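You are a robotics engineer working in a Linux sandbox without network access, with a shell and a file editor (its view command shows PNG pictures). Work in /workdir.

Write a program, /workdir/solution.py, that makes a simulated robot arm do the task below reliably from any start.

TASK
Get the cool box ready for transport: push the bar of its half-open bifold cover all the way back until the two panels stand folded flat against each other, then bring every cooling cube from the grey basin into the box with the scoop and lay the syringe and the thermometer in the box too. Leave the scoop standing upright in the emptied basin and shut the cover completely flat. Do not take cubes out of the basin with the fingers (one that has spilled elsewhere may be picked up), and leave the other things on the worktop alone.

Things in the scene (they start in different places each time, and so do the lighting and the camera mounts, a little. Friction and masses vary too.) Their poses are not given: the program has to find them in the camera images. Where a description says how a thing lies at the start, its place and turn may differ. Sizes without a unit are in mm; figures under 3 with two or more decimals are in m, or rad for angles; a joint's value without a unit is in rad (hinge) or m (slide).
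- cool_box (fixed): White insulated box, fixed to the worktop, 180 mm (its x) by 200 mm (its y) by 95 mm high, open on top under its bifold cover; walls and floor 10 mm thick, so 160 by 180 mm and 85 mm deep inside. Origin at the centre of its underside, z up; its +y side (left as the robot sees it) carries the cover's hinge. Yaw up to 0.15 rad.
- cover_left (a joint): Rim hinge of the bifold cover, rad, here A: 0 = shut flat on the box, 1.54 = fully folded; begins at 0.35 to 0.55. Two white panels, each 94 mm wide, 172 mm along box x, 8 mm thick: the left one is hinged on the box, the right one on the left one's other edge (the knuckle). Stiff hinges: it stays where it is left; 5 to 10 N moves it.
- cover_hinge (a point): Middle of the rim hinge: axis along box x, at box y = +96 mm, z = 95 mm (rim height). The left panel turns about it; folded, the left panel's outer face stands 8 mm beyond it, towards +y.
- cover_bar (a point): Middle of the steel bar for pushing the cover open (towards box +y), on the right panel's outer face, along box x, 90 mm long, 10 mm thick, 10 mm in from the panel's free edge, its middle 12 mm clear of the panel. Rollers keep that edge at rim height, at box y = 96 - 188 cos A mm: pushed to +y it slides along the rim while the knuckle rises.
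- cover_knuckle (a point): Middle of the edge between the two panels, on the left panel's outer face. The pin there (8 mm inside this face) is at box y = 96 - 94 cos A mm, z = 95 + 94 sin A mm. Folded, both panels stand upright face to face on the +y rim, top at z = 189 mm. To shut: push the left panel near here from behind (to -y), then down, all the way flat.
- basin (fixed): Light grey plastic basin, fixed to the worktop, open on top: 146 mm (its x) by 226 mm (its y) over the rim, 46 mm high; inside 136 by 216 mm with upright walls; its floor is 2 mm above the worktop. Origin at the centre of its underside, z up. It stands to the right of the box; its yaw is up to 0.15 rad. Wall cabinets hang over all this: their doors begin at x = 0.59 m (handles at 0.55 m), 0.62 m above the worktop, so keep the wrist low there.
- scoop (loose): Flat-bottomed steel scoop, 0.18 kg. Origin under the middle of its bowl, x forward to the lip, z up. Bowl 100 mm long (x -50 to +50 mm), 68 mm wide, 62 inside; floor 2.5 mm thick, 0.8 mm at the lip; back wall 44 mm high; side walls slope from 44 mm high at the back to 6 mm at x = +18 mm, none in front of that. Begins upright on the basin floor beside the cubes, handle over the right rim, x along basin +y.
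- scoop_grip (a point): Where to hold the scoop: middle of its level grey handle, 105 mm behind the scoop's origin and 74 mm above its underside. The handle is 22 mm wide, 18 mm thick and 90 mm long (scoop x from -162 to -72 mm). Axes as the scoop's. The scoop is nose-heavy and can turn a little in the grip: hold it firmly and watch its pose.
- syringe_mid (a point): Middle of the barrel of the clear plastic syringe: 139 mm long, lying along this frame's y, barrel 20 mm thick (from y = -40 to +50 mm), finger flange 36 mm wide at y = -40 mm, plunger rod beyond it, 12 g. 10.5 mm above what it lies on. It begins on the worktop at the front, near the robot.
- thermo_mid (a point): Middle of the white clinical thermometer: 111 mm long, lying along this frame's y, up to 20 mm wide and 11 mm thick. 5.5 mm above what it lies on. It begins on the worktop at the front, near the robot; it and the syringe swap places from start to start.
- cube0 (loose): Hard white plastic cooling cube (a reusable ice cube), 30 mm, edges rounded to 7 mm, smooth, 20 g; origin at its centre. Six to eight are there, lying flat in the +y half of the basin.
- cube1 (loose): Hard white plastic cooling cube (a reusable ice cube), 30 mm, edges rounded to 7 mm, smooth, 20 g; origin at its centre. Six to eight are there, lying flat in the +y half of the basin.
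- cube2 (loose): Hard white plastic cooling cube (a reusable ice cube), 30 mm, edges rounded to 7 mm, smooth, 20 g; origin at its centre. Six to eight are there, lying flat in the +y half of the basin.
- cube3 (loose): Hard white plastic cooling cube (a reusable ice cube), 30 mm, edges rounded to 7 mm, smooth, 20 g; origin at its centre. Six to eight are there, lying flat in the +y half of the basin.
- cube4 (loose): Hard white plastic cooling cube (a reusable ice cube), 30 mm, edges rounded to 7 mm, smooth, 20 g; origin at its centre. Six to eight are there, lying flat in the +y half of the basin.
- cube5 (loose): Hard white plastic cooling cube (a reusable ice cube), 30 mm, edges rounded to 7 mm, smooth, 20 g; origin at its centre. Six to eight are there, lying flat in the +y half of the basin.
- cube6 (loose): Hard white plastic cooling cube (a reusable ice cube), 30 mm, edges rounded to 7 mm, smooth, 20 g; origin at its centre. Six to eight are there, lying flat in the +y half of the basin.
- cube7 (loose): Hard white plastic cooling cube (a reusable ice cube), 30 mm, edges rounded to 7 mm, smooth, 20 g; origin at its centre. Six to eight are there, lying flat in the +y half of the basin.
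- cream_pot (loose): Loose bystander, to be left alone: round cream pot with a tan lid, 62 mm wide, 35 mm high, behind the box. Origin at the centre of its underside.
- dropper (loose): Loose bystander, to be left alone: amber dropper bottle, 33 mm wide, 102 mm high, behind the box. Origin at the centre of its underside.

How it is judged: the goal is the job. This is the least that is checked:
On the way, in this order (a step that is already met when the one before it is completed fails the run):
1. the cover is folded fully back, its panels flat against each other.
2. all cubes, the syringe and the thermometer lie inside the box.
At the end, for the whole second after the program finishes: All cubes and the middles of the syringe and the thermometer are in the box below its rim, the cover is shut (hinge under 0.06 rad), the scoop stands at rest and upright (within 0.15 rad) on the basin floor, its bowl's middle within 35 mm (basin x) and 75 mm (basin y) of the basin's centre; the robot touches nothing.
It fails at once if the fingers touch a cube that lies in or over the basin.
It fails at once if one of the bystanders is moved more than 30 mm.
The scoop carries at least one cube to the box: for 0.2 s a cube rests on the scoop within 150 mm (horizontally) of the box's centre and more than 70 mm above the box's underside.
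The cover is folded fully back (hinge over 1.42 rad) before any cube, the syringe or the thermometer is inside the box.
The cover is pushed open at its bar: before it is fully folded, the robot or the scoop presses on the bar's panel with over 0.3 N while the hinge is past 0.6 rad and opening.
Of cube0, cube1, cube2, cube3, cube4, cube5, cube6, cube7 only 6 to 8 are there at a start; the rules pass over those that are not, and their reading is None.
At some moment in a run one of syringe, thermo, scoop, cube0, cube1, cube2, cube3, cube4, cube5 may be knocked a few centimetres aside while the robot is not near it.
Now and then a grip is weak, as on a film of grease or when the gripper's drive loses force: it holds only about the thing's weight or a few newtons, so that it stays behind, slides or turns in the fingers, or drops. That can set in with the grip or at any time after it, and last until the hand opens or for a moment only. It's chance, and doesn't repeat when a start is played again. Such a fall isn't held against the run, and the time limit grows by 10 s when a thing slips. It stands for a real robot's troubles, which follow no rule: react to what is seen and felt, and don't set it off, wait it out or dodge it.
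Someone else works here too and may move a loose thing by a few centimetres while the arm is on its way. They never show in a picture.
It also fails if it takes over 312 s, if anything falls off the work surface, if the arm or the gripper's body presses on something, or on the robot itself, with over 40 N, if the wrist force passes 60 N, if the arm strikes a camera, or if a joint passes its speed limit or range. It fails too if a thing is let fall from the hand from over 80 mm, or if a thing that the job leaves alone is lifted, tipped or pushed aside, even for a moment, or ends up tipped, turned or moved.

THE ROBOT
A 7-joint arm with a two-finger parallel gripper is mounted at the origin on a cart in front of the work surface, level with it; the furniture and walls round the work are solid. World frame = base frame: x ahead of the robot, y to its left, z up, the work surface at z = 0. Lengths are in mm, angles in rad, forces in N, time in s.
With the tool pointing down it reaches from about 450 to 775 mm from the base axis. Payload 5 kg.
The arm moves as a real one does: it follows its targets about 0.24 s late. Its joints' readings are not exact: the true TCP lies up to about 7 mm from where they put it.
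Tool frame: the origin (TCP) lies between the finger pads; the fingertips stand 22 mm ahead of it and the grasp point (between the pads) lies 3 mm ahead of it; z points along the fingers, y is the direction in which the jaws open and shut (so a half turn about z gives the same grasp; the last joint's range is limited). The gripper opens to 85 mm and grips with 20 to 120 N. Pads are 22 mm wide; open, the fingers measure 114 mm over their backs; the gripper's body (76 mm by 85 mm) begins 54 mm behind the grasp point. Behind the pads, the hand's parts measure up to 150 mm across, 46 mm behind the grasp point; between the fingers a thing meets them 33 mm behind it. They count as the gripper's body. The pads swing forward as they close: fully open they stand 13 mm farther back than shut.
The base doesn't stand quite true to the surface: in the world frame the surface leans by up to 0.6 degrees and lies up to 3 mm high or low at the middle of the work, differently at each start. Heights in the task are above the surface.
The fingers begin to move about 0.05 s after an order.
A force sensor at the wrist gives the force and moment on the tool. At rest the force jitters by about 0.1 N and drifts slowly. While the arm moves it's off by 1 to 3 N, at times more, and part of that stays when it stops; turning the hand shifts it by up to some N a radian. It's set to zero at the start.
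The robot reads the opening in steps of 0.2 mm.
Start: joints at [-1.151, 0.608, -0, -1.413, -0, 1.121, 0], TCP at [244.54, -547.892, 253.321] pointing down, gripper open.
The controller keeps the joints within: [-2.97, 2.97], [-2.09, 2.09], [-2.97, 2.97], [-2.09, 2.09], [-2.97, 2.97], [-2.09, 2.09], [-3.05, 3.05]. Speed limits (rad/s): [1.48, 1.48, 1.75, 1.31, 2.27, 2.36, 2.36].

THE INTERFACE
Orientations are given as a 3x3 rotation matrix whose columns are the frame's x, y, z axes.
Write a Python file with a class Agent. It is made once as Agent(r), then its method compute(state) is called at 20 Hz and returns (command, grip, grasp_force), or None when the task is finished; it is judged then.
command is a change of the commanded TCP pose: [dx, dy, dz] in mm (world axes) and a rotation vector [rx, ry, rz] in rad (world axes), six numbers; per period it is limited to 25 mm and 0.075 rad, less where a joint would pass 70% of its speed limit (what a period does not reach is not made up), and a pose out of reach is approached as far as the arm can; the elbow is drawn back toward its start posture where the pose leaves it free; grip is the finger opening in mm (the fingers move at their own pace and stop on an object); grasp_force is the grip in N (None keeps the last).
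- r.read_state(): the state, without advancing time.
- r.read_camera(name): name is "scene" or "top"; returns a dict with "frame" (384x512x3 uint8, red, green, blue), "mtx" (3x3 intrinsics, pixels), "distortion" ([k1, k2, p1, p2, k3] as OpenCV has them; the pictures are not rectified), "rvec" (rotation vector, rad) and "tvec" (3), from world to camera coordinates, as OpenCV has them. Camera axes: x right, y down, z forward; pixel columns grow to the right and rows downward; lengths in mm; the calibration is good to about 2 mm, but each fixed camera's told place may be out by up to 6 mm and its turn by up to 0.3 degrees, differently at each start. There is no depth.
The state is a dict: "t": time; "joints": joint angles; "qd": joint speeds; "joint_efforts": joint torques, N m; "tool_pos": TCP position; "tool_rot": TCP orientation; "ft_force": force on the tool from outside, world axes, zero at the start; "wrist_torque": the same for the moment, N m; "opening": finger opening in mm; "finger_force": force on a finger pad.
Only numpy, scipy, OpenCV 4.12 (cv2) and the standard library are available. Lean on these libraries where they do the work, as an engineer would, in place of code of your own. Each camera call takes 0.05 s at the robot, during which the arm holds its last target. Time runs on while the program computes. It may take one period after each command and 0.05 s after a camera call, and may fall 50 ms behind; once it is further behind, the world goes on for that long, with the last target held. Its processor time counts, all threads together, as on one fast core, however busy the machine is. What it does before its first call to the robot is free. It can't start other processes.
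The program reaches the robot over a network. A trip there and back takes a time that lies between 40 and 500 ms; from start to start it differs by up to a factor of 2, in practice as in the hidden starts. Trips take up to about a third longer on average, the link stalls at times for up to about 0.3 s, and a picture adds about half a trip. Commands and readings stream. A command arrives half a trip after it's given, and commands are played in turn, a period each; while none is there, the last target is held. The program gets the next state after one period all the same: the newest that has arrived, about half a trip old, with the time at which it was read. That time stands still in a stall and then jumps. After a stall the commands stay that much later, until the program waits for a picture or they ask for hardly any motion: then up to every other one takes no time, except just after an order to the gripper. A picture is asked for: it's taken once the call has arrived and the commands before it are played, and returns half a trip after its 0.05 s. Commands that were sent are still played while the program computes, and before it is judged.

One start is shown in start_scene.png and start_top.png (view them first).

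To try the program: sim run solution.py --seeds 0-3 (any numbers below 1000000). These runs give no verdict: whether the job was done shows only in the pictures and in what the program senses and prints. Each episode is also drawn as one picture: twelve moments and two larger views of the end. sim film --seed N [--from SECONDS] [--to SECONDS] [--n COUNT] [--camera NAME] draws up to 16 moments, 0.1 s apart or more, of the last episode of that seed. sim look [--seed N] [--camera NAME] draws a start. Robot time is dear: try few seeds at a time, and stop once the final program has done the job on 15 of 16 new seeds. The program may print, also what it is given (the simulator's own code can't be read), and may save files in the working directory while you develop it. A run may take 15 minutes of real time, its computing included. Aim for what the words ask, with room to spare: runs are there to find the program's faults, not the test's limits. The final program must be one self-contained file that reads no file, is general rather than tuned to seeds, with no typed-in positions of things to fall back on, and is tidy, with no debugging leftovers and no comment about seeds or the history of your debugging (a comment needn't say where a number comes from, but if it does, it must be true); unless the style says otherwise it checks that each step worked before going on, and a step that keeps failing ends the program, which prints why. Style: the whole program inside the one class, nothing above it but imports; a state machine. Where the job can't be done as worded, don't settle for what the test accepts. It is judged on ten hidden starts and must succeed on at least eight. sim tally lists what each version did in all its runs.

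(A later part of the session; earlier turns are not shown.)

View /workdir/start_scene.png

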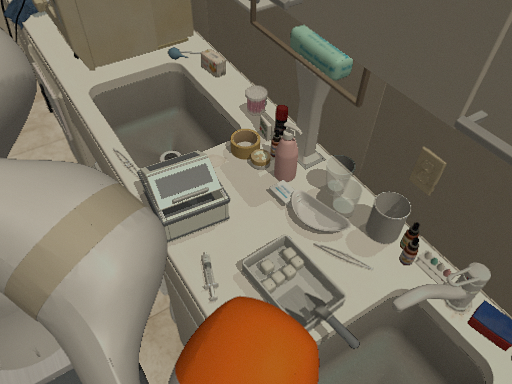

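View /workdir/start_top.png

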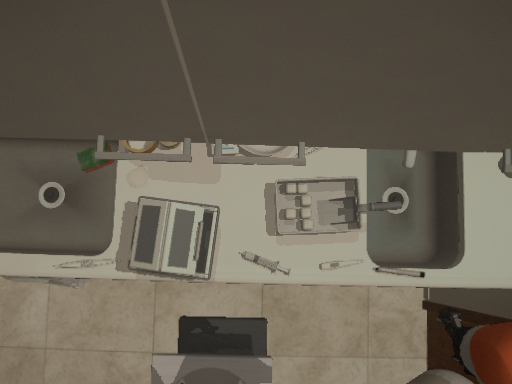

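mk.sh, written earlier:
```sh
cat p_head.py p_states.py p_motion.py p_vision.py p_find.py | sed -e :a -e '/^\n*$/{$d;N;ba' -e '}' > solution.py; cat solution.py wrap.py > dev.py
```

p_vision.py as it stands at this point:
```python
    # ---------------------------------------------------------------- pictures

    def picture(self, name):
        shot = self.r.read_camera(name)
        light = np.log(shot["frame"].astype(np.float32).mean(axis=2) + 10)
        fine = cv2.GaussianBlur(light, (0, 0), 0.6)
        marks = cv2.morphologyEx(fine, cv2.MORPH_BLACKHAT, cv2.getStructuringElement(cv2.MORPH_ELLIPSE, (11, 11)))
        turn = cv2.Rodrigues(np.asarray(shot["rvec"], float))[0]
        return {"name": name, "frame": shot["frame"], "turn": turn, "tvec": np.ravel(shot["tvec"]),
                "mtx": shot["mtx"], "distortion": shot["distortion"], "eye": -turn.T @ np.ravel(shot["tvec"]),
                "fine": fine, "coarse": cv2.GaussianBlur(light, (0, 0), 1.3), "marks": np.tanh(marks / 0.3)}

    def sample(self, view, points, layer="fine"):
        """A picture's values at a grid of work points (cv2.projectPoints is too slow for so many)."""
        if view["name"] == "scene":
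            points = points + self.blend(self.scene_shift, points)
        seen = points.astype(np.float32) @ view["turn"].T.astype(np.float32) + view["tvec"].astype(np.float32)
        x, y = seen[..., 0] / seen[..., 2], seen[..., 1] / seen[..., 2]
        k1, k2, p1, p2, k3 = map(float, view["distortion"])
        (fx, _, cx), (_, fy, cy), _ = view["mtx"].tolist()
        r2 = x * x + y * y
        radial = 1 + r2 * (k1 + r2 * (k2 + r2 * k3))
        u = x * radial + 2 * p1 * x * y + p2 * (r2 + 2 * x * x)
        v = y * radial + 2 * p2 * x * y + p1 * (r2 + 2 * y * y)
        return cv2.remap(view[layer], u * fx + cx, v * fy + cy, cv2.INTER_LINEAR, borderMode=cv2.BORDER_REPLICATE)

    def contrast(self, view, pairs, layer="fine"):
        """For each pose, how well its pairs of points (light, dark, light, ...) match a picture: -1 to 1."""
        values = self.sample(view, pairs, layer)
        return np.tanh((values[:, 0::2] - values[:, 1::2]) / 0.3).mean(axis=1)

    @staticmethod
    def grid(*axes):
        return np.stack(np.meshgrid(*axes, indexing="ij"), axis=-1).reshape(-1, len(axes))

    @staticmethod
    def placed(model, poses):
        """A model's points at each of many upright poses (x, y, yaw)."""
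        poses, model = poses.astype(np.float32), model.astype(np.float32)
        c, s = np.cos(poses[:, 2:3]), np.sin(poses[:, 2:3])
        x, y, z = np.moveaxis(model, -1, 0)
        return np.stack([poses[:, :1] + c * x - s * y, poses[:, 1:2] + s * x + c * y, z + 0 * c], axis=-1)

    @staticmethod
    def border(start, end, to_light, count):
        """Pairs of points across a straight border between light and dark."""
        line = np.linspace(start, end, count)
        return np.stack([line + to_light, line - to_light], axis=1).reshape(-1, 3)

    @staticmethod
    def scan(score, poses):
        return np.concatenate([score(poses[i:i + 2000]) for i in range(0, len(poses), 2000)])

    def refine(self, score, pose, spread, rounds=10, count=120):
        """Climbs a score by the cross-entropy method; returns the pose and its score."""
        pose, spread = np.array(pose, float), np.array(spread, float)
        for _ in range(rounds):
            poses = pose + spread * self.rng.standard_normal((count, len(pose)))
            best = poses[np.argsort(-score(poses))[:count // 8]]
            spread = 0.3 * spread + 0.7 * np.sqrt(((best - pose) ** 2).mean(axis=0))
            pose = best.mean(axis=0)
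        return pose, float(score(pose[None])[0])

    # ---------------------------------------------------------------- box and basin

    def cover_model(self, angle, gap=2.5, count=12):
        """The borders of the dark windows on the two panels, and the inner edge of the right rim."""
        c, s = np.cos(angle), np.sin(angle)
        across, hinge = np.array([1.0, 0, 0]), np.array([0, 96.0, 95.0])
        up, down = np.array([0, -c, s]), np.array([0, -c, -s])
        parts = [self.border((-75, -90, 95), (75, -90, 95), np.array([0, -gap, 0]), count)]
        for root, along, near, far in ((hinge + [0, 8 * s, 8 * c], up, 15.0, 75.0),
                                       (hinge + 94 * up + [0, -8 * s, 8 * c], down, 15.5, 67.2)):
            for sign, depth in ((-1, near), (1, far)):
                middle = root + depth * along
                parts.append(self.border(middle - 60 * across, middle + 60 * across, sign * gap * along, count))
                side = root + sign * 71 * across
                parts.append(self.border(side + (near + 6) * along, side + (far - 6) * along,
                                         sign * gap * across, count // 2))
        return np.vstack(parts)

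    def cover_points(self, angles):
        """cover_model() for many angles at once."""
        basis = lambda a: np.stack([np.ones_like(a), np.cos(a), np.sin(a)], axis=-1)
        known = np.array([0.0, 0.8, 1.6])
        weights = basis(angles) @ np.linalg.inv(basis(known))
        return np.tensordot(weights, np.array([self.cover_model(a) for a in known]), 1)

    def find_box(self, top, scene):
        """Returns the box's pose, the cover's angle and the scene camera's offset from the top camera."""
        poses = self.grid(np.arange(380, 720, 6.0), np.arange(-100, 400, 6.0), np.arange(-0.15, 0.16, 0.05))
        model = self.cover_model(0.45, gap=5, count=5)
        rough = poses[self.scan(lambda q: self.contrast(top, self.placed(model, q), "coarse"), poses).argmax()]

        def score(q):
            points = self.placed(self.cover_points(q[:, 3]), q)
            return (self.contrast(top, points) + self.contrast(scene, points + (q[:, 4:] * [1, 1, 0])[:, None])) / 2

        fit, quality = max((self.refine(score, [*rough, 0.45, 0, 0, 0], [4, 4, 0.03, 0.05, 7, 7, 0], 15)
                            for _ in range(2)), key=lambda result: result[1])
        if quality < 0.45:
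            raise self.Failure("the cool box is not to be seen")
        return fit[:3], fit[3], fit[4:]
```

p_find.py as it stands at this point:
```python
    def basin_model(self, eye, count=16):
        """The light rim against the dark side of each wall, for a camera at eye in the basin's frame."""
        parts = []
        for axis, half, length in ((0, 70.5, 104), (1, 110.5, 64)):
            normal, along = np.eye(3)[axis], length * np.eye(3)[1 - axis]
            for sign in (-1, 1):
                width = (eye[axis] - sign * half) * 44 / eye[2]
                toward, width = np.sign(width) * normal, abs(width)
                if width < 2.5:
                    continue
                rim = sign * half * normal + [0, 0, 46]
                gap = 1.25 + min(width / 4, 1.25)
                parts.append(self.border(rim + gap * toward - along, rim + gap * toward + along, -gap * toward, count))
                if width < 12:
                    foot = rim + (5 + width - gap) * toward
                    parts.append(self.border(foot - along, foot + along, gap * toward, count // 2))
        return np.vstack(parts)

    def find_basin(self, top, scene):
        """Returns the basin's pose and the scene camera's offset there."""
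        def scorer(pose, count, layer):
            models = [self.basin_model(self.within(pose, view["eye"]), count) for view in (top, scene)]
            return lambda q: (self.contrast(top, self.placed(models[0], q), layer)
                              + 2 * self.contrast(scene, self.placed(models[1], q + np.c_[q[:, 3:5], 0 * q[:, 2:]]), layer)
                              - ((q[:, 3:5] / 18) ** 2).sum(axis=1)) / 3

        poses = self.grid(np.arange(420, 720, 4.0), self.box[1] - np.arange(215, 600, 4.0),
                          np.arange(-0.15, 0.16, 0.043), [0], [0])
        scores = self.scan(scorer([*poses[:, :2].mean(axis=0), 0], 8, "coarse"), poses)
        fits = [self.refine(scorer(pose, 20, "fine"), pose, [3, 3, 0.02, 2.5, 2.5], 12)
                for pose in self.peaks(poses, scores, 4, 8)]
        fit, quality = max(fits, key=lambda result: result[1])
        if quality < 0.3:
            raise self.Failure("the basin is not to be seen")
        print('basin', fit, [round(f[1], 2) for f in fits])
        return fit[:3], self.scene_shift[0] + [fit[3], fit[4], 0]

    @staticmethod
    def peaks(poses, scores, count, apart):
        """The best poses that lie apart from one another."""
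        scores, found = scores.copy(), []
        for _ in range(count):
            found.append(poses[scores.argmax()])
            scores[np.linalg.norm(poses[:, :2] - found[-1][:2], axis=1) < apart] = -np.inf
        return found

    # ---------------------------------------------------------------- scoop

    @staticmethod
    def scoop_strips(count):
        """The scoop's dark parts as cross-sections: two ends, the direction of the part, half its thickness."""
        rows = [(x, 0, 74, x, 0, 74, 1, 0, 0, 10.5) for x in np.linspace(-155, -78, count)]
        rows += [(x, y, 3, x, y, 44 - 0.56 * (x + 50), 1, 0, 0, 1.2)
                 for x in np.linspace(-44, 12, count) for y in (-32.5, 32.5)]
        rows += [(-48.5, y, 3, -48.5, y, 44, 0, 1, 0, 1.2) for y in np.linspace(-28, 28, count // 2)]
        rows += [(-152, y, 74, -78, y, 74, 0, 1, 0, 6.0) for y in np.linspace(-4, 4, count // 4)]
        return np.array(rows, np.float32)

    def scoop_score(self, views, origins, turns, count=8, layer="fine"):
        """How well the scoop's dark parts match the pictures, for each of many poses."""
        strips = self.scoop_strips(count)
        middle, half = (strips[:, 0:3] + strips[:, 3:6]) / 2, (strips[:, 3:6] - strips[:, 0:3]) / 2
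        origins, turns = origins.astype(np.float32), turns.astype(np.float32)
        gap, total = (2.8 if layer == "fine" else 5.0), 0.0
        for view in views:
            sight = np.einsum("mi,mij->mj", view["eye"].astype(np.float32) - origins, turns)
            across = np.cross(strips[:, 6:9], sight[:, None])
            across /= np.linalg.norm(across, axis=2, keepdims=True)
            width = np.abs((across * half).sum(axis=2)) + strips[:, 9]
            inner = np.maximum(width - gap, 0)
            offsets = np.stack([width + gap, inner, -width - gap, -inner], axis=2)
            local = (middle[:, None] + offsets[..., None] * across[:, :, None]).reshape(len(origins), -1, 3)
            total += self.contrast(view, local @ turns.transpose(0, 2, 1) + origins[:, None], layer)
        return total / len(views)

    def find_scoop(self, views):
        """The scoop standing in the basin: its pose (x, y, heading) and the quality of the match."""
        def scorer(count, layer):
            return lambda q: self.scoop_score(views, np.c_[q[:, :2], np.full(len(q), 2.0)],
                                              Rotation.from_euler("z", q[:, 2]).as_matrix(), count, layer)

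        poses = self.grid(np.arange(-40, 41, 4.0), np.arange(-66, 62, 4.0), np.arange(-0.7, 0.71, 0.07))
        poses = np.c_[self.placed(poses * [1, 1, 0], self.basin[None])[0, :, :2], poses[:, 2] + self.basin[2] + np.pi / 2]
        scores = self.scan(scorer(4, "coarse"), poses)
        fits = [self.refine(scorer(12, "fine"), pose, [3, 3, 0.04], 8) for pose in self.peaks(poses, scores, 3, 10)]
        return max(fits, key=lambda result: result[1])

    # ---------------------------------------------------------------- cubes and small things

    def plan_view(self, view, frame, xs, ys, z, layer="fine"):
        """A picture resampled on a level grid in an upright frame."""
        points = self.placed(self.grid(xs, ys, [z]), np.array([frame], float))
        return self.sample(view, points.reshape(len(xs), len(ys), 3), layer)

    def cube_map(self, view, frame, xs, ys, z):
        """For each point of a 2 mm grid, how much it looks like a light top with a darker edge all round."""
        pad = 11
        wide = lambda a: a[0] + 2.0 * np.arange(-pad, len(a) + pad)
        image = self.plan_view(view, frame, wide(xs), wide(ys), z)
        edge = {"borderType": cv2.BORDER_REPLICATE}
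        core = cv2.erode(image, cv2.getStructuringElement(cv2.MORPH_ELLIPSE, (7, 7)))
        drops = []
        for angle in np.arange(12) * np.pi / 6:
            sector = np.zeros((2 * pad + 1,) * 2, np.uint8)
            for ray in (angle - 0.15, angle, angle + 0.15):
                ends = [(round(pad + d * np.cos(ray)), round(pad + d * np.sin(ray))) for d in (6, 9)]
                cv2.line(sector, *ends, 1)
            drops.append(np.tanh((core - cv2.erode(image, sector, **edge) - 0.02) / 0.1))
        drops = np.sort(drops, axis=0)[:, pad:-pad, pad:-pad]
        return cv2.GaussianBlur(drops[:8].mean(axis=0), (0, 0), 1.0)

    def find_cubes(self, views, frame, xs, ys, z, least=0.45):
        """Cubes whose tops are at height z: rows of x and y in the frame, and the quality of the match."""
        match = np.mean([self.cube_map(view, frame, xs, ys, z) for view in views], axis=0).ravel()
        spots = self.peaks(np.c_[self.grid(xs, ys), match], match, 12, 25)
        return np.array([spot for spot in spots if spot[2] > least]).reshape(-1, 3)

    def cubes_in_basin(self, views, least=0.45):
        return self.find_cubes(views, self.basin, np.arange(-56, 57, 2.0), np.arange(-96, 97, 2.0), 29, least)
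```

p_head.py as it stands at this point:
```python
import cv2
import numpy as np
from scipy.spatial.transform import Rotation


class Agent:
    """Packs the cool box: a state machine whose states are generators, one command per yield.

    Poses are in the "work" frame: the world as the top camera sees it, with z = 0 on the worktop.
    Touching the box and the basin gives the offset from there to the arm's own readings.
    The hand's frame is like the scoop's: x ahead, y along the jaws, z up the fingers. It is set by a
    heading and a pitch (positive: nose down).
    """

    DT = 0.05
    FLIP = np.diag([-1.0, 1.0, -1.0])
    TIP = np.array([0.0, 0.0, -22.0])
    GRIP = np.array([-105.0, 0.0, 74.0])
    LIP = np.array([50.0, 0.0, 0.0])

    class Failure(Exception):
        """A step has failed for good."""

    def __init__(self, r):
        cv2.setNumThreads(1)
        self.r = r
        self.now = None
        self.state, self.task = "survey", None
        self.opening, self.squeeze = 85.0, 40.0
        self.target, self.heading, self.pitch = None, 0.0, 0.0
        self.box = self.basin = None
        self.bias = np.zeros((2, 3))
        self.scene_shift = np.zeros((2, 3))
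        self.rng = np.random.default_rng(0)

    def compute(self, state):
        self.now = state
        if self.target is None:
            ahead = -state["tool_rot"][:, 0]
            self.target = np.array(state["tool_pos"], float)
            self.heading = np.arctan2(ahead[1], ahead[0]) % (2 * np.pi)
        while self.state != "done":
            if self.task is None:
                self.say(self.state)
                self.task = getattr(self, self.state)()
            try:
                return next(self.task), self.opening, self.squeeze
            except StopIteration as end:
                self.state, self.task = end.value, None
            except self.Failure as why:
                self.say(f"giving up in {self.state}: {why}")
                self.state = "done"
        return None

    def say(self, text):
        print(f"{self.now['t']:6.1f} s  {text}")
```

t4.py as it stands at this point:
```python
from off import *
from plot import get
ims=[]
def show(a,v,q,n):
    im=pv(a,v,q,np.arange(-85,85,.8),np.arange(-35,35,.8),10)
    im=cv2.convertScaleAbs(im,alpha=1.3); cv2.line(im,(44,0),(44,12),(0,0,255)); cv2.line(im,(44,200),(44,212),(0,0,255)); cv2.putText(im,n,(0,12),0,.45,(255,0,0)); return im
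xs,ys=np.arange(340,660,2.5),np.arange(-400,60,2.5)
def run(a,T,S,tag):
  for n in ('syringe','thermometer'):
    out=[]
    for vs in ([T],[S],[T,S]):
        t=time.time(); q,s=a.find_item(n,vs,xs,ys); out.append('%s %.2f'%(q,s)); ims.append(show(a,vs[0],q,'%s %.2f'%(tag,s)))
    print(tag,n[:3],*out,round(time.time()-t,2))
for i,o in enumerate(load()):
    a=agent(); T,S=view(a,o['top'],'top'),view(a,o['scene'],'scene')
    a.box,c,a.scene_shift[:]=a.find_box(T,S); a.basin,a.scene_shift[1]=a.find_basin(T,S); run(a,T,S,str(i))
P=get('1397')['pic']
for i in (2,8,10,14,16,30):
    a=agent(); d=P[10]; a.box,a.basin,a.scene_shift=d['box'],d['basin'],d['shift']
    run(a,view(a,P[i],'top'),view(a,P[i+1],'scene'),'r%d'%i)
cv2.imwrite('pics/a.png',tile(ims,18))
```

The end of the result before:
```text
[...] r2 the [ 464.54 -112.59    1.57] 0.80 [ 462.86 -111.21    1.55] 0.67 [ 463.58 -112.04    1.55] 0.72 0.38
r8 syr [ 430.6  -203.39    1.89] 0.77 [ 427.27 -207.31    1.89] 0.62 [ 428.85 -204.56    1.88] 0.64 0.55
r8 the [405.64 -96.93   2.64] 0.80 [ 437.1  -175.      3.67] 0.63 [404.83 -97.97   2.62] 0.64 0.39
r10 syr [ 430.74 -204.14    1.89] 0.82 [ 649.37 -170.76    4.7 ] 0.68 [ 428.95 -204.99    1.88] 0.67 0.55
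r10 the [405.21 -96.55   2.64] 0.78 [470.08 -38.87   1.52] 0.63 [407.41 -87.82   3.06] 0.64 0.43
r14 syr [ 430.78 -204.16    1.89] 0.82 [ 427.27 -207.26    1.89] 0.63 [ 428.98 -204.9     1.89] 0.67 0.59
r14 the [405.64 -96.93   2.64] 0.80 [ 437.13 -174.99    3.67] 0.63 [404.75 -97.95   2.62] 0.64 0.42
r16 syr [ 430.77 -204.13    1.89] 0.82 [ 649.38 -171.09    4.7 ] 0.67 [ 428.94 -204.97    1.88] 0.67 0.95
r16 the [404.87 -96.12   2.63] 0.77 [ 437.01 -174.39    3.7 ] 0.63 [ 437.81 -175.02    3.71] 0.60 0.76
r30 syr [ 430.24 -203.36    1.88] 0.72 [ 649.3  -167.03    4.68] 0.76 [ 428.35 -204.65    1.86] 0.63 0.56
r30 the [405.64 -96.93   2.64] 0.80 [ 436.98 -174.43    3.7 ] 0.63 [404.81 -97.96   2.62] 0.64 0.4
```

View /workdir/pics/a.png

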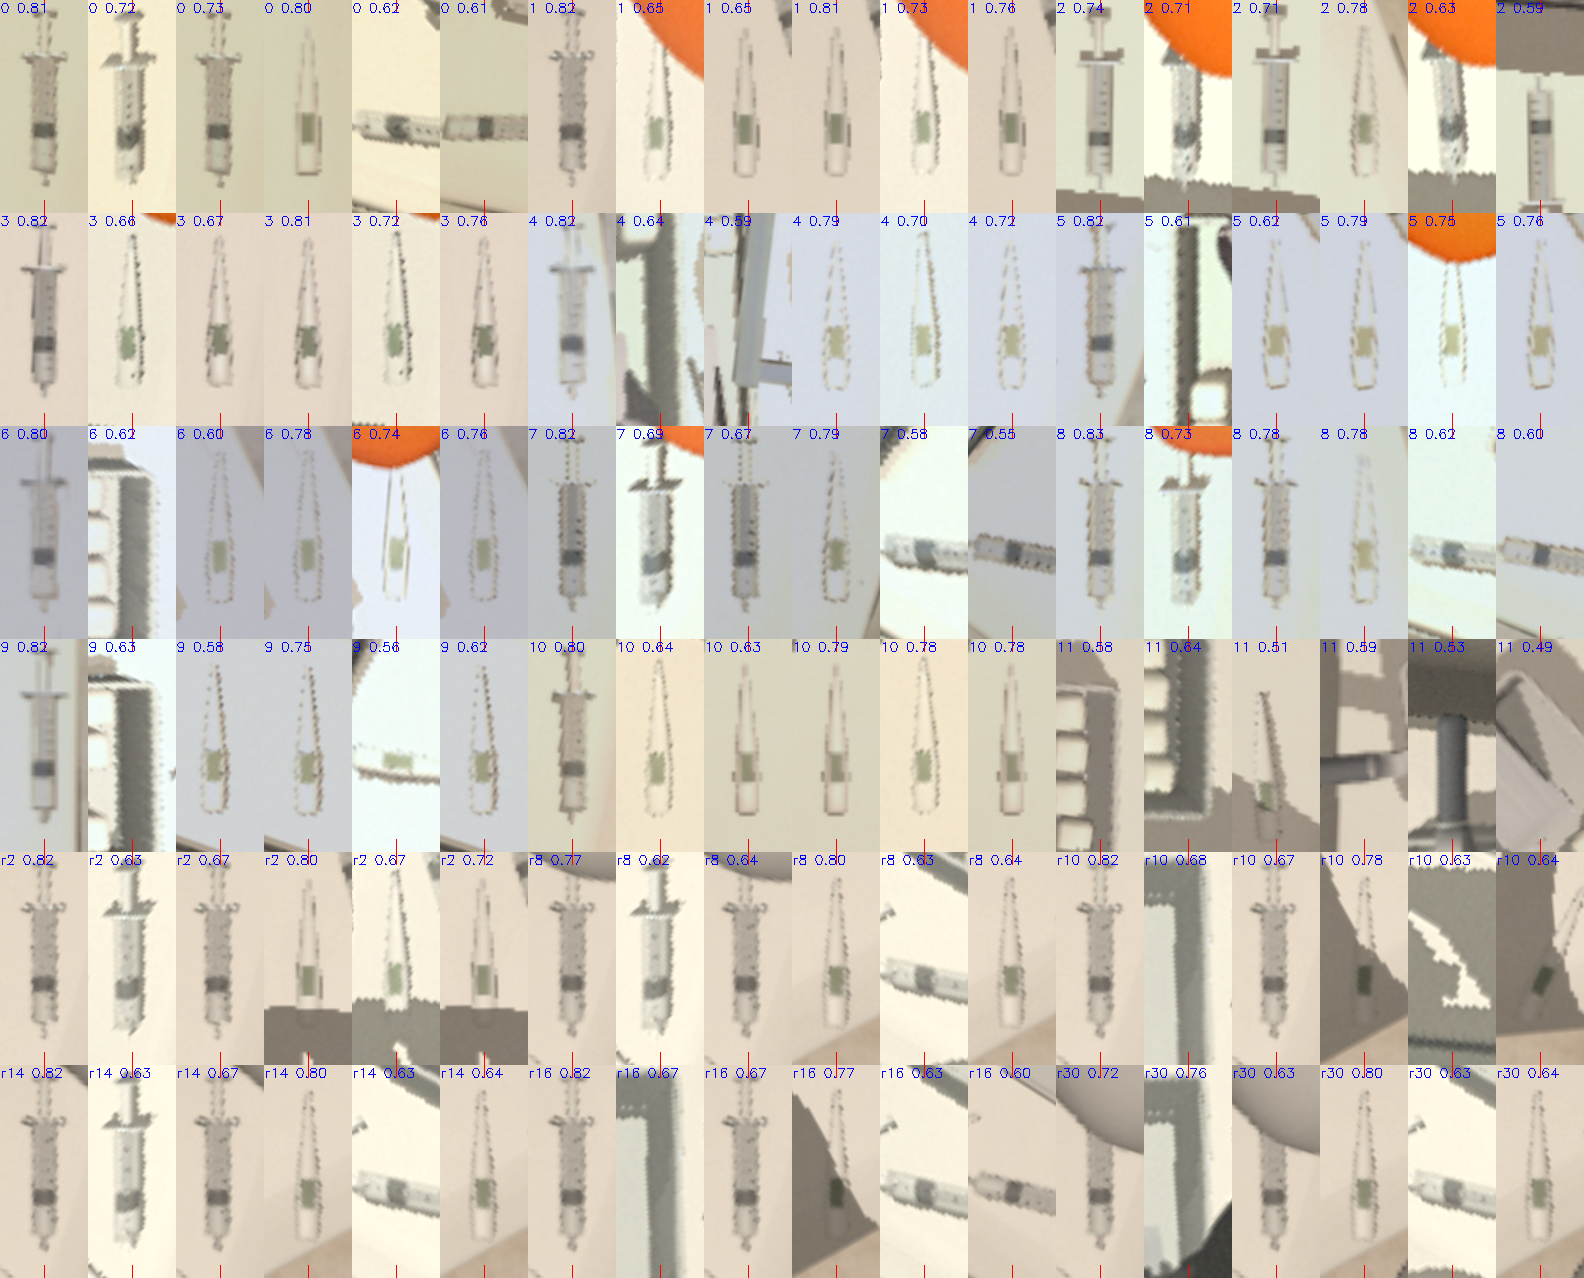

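```bash
cd /workdir; export OMP_NUM_THREADS=1; cat > p_items.py <<'E'
    @staticmethod
    def item_model(name):
        """Pairs of points (light, dark), as (along, across), for a thing's dark spot and for its outline."""
        if name == "syringe":
            spot = [((y0, w), (y1, w)) for y0, y1 in ((9, 16), (30, 23)) for w in (1.5, 5)]
            spot += [((y, 12), (y, 6)) for y in (17, 22)]
            outline = [((y, 15), (y, 9.5)) for y in range(-34, 50, 8)]
            outline += [((y, 10), (y, 4)) for y in (-50, -58, -66)] + [((56, 8), (56, 1))]
            outline += [((-40.5 + d, w), (-40.5, w)) for d in (-7, 7) for w in (12, 16)]
            outline += [((-73.5 + d, 7), (-73.5, 7)) for d in (-6, 6)] + [((54, 7), (48, 7))]
        else:
            spot = [((y0, 2), (y1, 2)) for y0, y1 in ((2, 9), (33, 26))]
            spot += [((y, 8), (y, 3)) for y in (11, 17.5, 24)]
            half = lambda y: np.interp(y, [-55, -30, 0, 20, 50], [2, 5, 9, 10, 9])
            outline = [((y, half(y) + 5), (y, half(y))) for y in range(-50, 54, 8)]
            outline += [((y, half(y) - 5.5), (y, half(y))) for y in (-26, -20, -14, -8, -2, 34, 40, 46, 51)]
            outline += [((y, 3), (55, 3)) for y in (49, 61)]
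        both_sides = lambda pairs: np.concatenate([pairs, np.multiply(pairs, [1, -1])]).reshape(-1, 2)
        return both_sides(spot), both_sides(outline)

    def item_score(self, name, view, poses):
        """Shadows beside a thing only hide parts of its outline, so those parts count as zero, not against it."""
        height = self.ITEMS[name]["spot"][2]
        spot, outline = (self.placed(np.c_[pairs, np.full(len(pairs), z)], poses)
                         for pairs, z in zip(self.item_model(name), (height, 0.7 * height)))
        values = self.sample(view, outline)
        return (self.contrast(view, spot) + np.tanh((values[:, 0::2] - values[:, 1::2]) / 0.1).clip(-0.2).mean(axis=1)) / 2

    def find_item(self, name, view, xs, ys):
        """The syringe or the thermometer, sought by its piston or display on a 2 mm grid.

        Returns its pose (x, y, heading) and the quality of the match.
        """
        spot = np.array(self.ITEMS[name]["spot"])
        isolated = self.blob_map(view, (0, 0, 0), xs, ys, spot[2], -1, 3, (4, 9), 0.25)
        colour = np.log(self.plan_view(view, (0, 0, 0), xs, ys, spot[2], "frame").astype(np.float32) + 10)
        green = cv2.GaussianBlur(colour[..., 1] - colour[..., 2], (0, 0), 1.2)
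        green = np.clip((green - cv2.blur(green, (15, 15))) / 0.06, 0, 1)
        likely = (isolated * (green if name == "thermometer" else 1 - green)).ravel()
        places = self.grid(xs, ys)
        likely[~self.on_worktop(places, 6)] = -1
        fits = []
        for x, y, value in self.peaks(np.c_[places, likely], likely, 5, 15):
            def score(q):
                return self.item_score(name, view, q - spot[0] * np.c_[np.cos(q[:, 2]), np.sin(q[:, 2]), 0 * q[:, 2]])

            poses = self.grid(x + np.arange(-3, 4, 1.5), y + np.arange(-3, 4, 1.5), np.arange(0, 2 * np.pi, 0.06))
            pose, quality = self.refine(score, poses[score(poses).argmax()], [1, 1, 0.03], 5, 64)
            fits.append((np.r_[self.at(pose, -spot[0], 0, 0)[:2], pose[2]], quality * min(1, value / 0.3)))
        print([round(f[1],2) for f in fits],end=' ')
        return max(fits, key=lambda result: result[1])

    def on_worktop(self, places, margin):
        """Which places lie clear of the box and the basin."""
        points = np.c_[places[:, :2], np.zeros(len(places))]
        return np.all([(np.abs(self.within(frame, points)[:, :2]) > np.add(half, margin)).any(axis=1)
                       for frame, half in ((self.box, (90, 100)), (self.basin, (73, 113)))], axis=0)

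E
python3 - <<'E'
s=open('p_vision.py').read()
s=s.replace('''        fine = cv2.GaussianBlur(light, (0, 0), 0.6)
        marks = cv2.morphologyEx(fine, cv2.MORPH_BLACKHAT, cv2.getStructuringElement(cv2.MORPH_ELLIPSE, (11, 11)))
''','').replace('''"fine": fine, "coarse": cv2.GaussianBlur(light, (0, 0), 1.3), "marks": np.tanh(marks / 0.3)}''','''"fine": cv2.GaussianBlur(light, (0, 0), 0.6), "coarse": cv2.GaussianBlur(light, (0, 0), 1.3)}''')
open('p_vision.py','w').write(s)
s=open('p_find.py').read()
a=s.index("    def cube_map"); b=s.index("    def find_cubes")
s=s[:a]+'''    def blob_map(self, view, frame, xs, ys, z, sign, core, ring, scale):
        """For each point of a 2 mm grid, how far it is a light (sign 1) or dark (-1) patch, bordered all round."""
        pad = ring[1] + 2
        wide = lambda a: a[0] + 2.0 * np.arange(-pad, len(a) + pad)
        image = sign * self.plan_view(view, frame, wide(xs), wide(ys), z)
        least = lambda kernel: cv2.erode(image, kernel)[pad:-pad, pad:-pad]
        middle = least(cv2.getStructuringElement(cv2.MORPH_ELLIPSE, (core, core)))
        steps = []
        for angle in np.arange(12) * np.pi / 6:
            sector = np.zeros((2 * pad + 1,) * 2, np.uint8)
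            for ray in (angle - 0.15, angle, angle + 0.15):
                cv2.line(sector, *[(round(pad + d * np.cos(ray)), round(pad + d * np.sin(ray))) for d in ring], 1)
            steps.append(np.tanh((middle - least(sector) - 0.02) / scale))
        return cv2.GaussianBlur(np.sort(steps, axis=0)[:8].mean(axis=0), (0, 0), 1.0)

    def cube_map(self, view, frame, xs, ys, z):
        return self.blob_map(view, frame, xs, ys, z, 1, 7, (6, 9), 0.1)

'''+s[b:]
open('p_find.py','w').write(s)
s=open('p_head.py').read()
s=s.replace("\n    class Failure",'''    ITEMS = {"syringe": {"spot": (19.5, 0, 13.0)}, "thermometer": {"spot": (17.5, 0, 10.0)}}

    class Failure''')
open('p_head.py','w').write(s)
s=open('t4.py').read()
s=s.replace("([T],[S],[T,S])","([T],[S])").replace("n,vs,xs","n,vs[0],xs").replace("2.5)","2.)").replace("ims,18","ims,20")
open('t4.py','w').write(s)
E
sh mk.sh; python3 t4.py | grep -v basin | sed 's/np.float32//g'
```

View /workdir/pics/a.png

```text
[0.89, 0.66, 0.57, 0.47, 0.41] [0.84, 0.55, 0.46, 0.55, 0.49] 0 syr [408.68 -84.16   1.77] 0.89 [407.81 -85.56   1.79] 0.84 0.27
[0.63, np.float64(0.14), np.float64(0.08), np.float64(0.07), np.float64(0.06)] [0.39, 0.43, 0.39, 0.45, 0.36] 0 the [ 391.09 -266.44    1.55] 0.63 [ 464.09 -363.5     4.86] 0.45 0.41
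[0.9, 0.54, 0.47, 0.43, 0.45] [0.43, 0.4, 0.46, 0.45, 0.36] 1 syr [ 432.1  -202.81    1.85] 0.90 [ 634.15 -188.19    0.38] 0.46 0.45
[0.66, np.float64(0.16), np.float64(0.23), np.float64(0.06), np.float64(0.07)] [0.63, 0.41, 0.38, np.float64(0.39), np.float64(0.26)] 1 the [ 464.64 -112.52    1.56] 0.66 [ 463.59 -112.41    1.55] 0.63 0.45
[0.76, 0.53, 0.59, 0.49, 0.45] [0.68, 0.64, 0.64, 0.41, 0.54] 2 syr [ 446.52 -105.03    1.56] 0.76 [ 448.01 -103.29    1.61] 0.68 0.43
[0.62, np.float64(0.19), np.float64(0.19), np.float64(0.15), np.float64(0.21)] [0.52, 0.51, 0.47, 0.45, 0.38] 2 the [ 389.17 -284.65    1.21] 0.62 [ 514.85 -331.33    4.68] 0.52 0.46
[0.91, 0.68, 0.61, 0.45, 0.52] [0.58, 0.46, 0.47, 0.47, 0.5] 3 syr [ 435.95 -230.14    1.61] 0.91 [ 614.8  -371.54    4.63] 0.58 0.43
[0.72, np.float64(0.08), np.float64(0.07), np.float64(0.1), np.float64(0.09)] [0.68, 0.49, 0.5, 0.49, 0.4] 3 the [429.72 -79.63   1.72] 0.72 [430.85 -77.18   1.71] 0.68 0.45
[0.84, 0.69, 0.43, 0.4, 0.39] [0.56, 0.45, 0.43, 0.46, 0.45] 4 syr [ 371.79 -282.67    1.44] 0.84 [ 651.66 -353.59    4.67] 0.56 0.33
[0.53, 0.32, 0.4, np.float64(0.13), np.float64(0.16)] [0.56, 0.36, 0.36, 0.39, 0.46] 4 the [415.99 -99.68   1.79] 0.53 [415.53 -99.22   1.77] 0.56 0.25
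[0.89, 0.69, 0.37, np.float64(0.34), np.float64(0.36)] [0.62, 0.57, 0.54, 0.63, 0.38] 5 syr [ 387.45 -229.97    1.95] 0.89 [545.12  74.48   5.47] 0.63 0.24
[0.46, 0.49, 0.55, 0.48, 0.33] [0.59, 0.48, 0.51, 0.57, np.float64(0.37)] 5 the [ 421.36 -126.43    1.4 ] 0.55 [ 422.67 -126.07    1.4 ] 0.59 0.52
[0.81, 0.54, 0.5, 0.44, np.float64(0.22)] [0.51, 0.48, 0.45, 0.47, 0.43] 6 syr [ 390.8  -324.06    1.63] 0.81 [ 492.91 -119.7     3.22] 0.51 0.39
[0.52, np.float64(0.33), np.float64(0.18), np.float64(0.11), np.float64(0.18)] [0.61, 0.39, 0.41, np.float64(0.37), np.float64(0.43)] 6 the [ 393.25 -168.83    1.12] 0.52 [ 393.25 -167.75    1.12] 0.61 0.3
[0.85, 0.43, 0.44, 0.57, 0.36] [0.8, 0.59, 0.51, 0.51, 0.47] 7 syr [423.65 -55.3    2.02] 0.85 [419.25 -58.16   2.01] 0.80 0.23
[0.61, 0.38, np.float64(0.37), np.float64(0.41), np.float64(0.29)] [0.44, 0.49, 0.36, 0.35, np.float64(0.51)] 7 the [ 393.89 -258.91    1.88] 0.61 [424.73 -74.63   5.  ] 0.51 0.5
[0.89, 0.6, 0.42, 0.35, 0.35] [0.78, 0.46, 0.56, 0.39, 0.44] 8 syr [ 407.95 -128.46    1.76] 0.89 [ 408.13 -127.48    1.77] 0.78 0.23
[0.5, 0.25, 0.39, 0.42, 0.37] [0.42, 0.36, 0.44, 0.39, np.float64(0.32)] 8 the [ 395.06 -308.7     1.32] 0.50 [401.51 -94.75   4.55] 0.44 0.24
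[0.88, 0.63, 0.34, 0.35, 0.45] [0.33, 0.48, 0.49, 0.41, 0.41] 9 syr [ 378.66 -300.16    1.58] 0.88 [ 585.3  -133.07    6.24] 0.49 0.24
[0.59, 0.48, 0.4, np.float64(0.22), np.float64(0.35)] [0.55, 0.41, 0.4, 0.33, 0.39] 9 the [525.58 -34.23   1.93] 0.59 [524.58 -33.53   1.91] 0.55 0.29
[0.87, 0.49, 0.44, 0.41, 0.41] [0.43, 0.38, 0.44, 0.41, 0.34] 10 syr [ 407.95 -205.99    1.74] 0.87 [ 640.43 -211.5     1.49] 0.44 0.27
[0.64, np.float64(0.13), np.float64(0.09), np.float64(0.12), np.float64(0.05)] [0.64, 0.43, 0.36, np.float64(0.34), np.float64(0.33)] 10 the [462.04 -76.48   1.56] 0.64 [461.63 -76.86   1.55] 0.64 0.27
[0.72, 0.55, 0.41, 0.6, 0.46] [0.5, 0.5, 0.36, 0.52, 0.38] 11 syr [ 411.08 -247.03    1.72] 0.72 [ 572.54 -361.26    5.4 ] 0.52 0.22
[0.49, np.float64(0.37), np.float64(0.2), np.float64(0.09), np.float64(0.1)] [0.42, 0.4, 0.38, np.float64(0.32), np.float64(0.23)] 11 the [421.35 -18.5    2.01] 0.49 [418.95 -14.97   1.93] 0.42 0.25
[0.89, 0.53, 0.38, 0.44, 0.41] [0.77, 0.57, 0.48, 0.43, 0.39] r2 syr [ 432.14 -202.87    1.85] 0.89 [ 429.83 -203.39    1.87] 0.77 0.29
[0.61, np.float64(0.15), np.float64(0.25), np.float64(0.18), np.float64(0.07)] [0.6, np.float64(0.17), np.float64(0.12), np.float64(0.09), np.float64(0.11)] r2 the [ 464.69 -112.54    1.56] 0.61 [ 463.75 -112.15    1.55] 0.60 0.3
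[0.86, 0.65, 0.44, 0.43, 0.35] [0.77, 0.56, 0.45, 0.49, 0.42] r8 syr [ 430.23 -202.74    1.88] 0.86 [ 428.06 -203.98    1.91] 0.77 0.37
[0.68, np.float64(0.25), np.float64(0.21), np.float64(0.18), np.float64(0.12)] [0.6, np.float64(0.26), np.float64(0.16), np.float64(0.12), np.float64(0.13)] r8 the [405.32 -96.54   2.63] 0.68 [404.22 -97.71   2.6 ] 0.60 0.51
[0.67, 0.88, 0.65, 0.61, 0.49] [0.77, 0.56, 0.43, 0.42, 0.48] r10 syr [ 430.41 -203.19    1.88] 0.88 [ 428.31 -204.13    1.92] 0.77 0.4
[0.61, np.float64(0.3), np.float64(0.16), np.float64(0.06), np.float64(0.06)] [0.53, np.float64(0.17), np.float64(0.08), np.float64(0.09), np.float64(0.09)] r10 the [405.   -96.55   2.64] 0.61 [404.15 -97.68   2.62] 0.53 0.46
[0.89, 0.68, 0.44, 0.43, 0.43] [0.77, 0.46, 0.56, 0.43, 0.44] r14 syr [ 430.45 -203.29    1.88] 0.89 [ 428.49 -204.3     1.92] 0.77 0.41
[0.68, 0.4, 0.42, 0.39, 0.45] [0.6, np.float64(0.16), np.float64(0.08), np.float64(0.1), np.float64(0.1)] r14 the [405.19 -96.44   2.63] 0.68 [403.88 -97.74   2.59] 0.60 0.29
[0.89, 0.53, 0.45, 0.42, 0.46] [0.77, 0.56, 0.43, 0.43, 0.44] r16 syr [ 430.4  -203.24    1.88] 0.89 [ 428.1  -203.93    1.91] 0.77 0.25
[0.68, np.float64(0.15), np.float64(0.3), np.float64(0.13), np.float64(0.07)] [0.59, np.float64(0.14), np.float64(0.08), np.float64(0.09), np.float64(0.1)] r16 the [405.11 -96.73   2.65] 0.68 [403.97 -97.75   2.62] 0.59 0.25
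[0.72, 0.6, 0.43, 0.43, 0.43] [0.77, 0.56, 0.45, 0.57, 0.43] r30 syr [ 430.06 -203.08    1.87] 0.72 [ 428.54 -204.44    1.93] 0.77 0.25
[0.68, 0.63, 0.45, 0.5, 0.48] [0.6, np.float64(0.18), np.float64(0.09), np.float64(0.1), np.float64(0.07)] r30 the [405.17 -96.4    2.63] 0.68 [404.09 -97.73   2.59] 0.60 0.29
```

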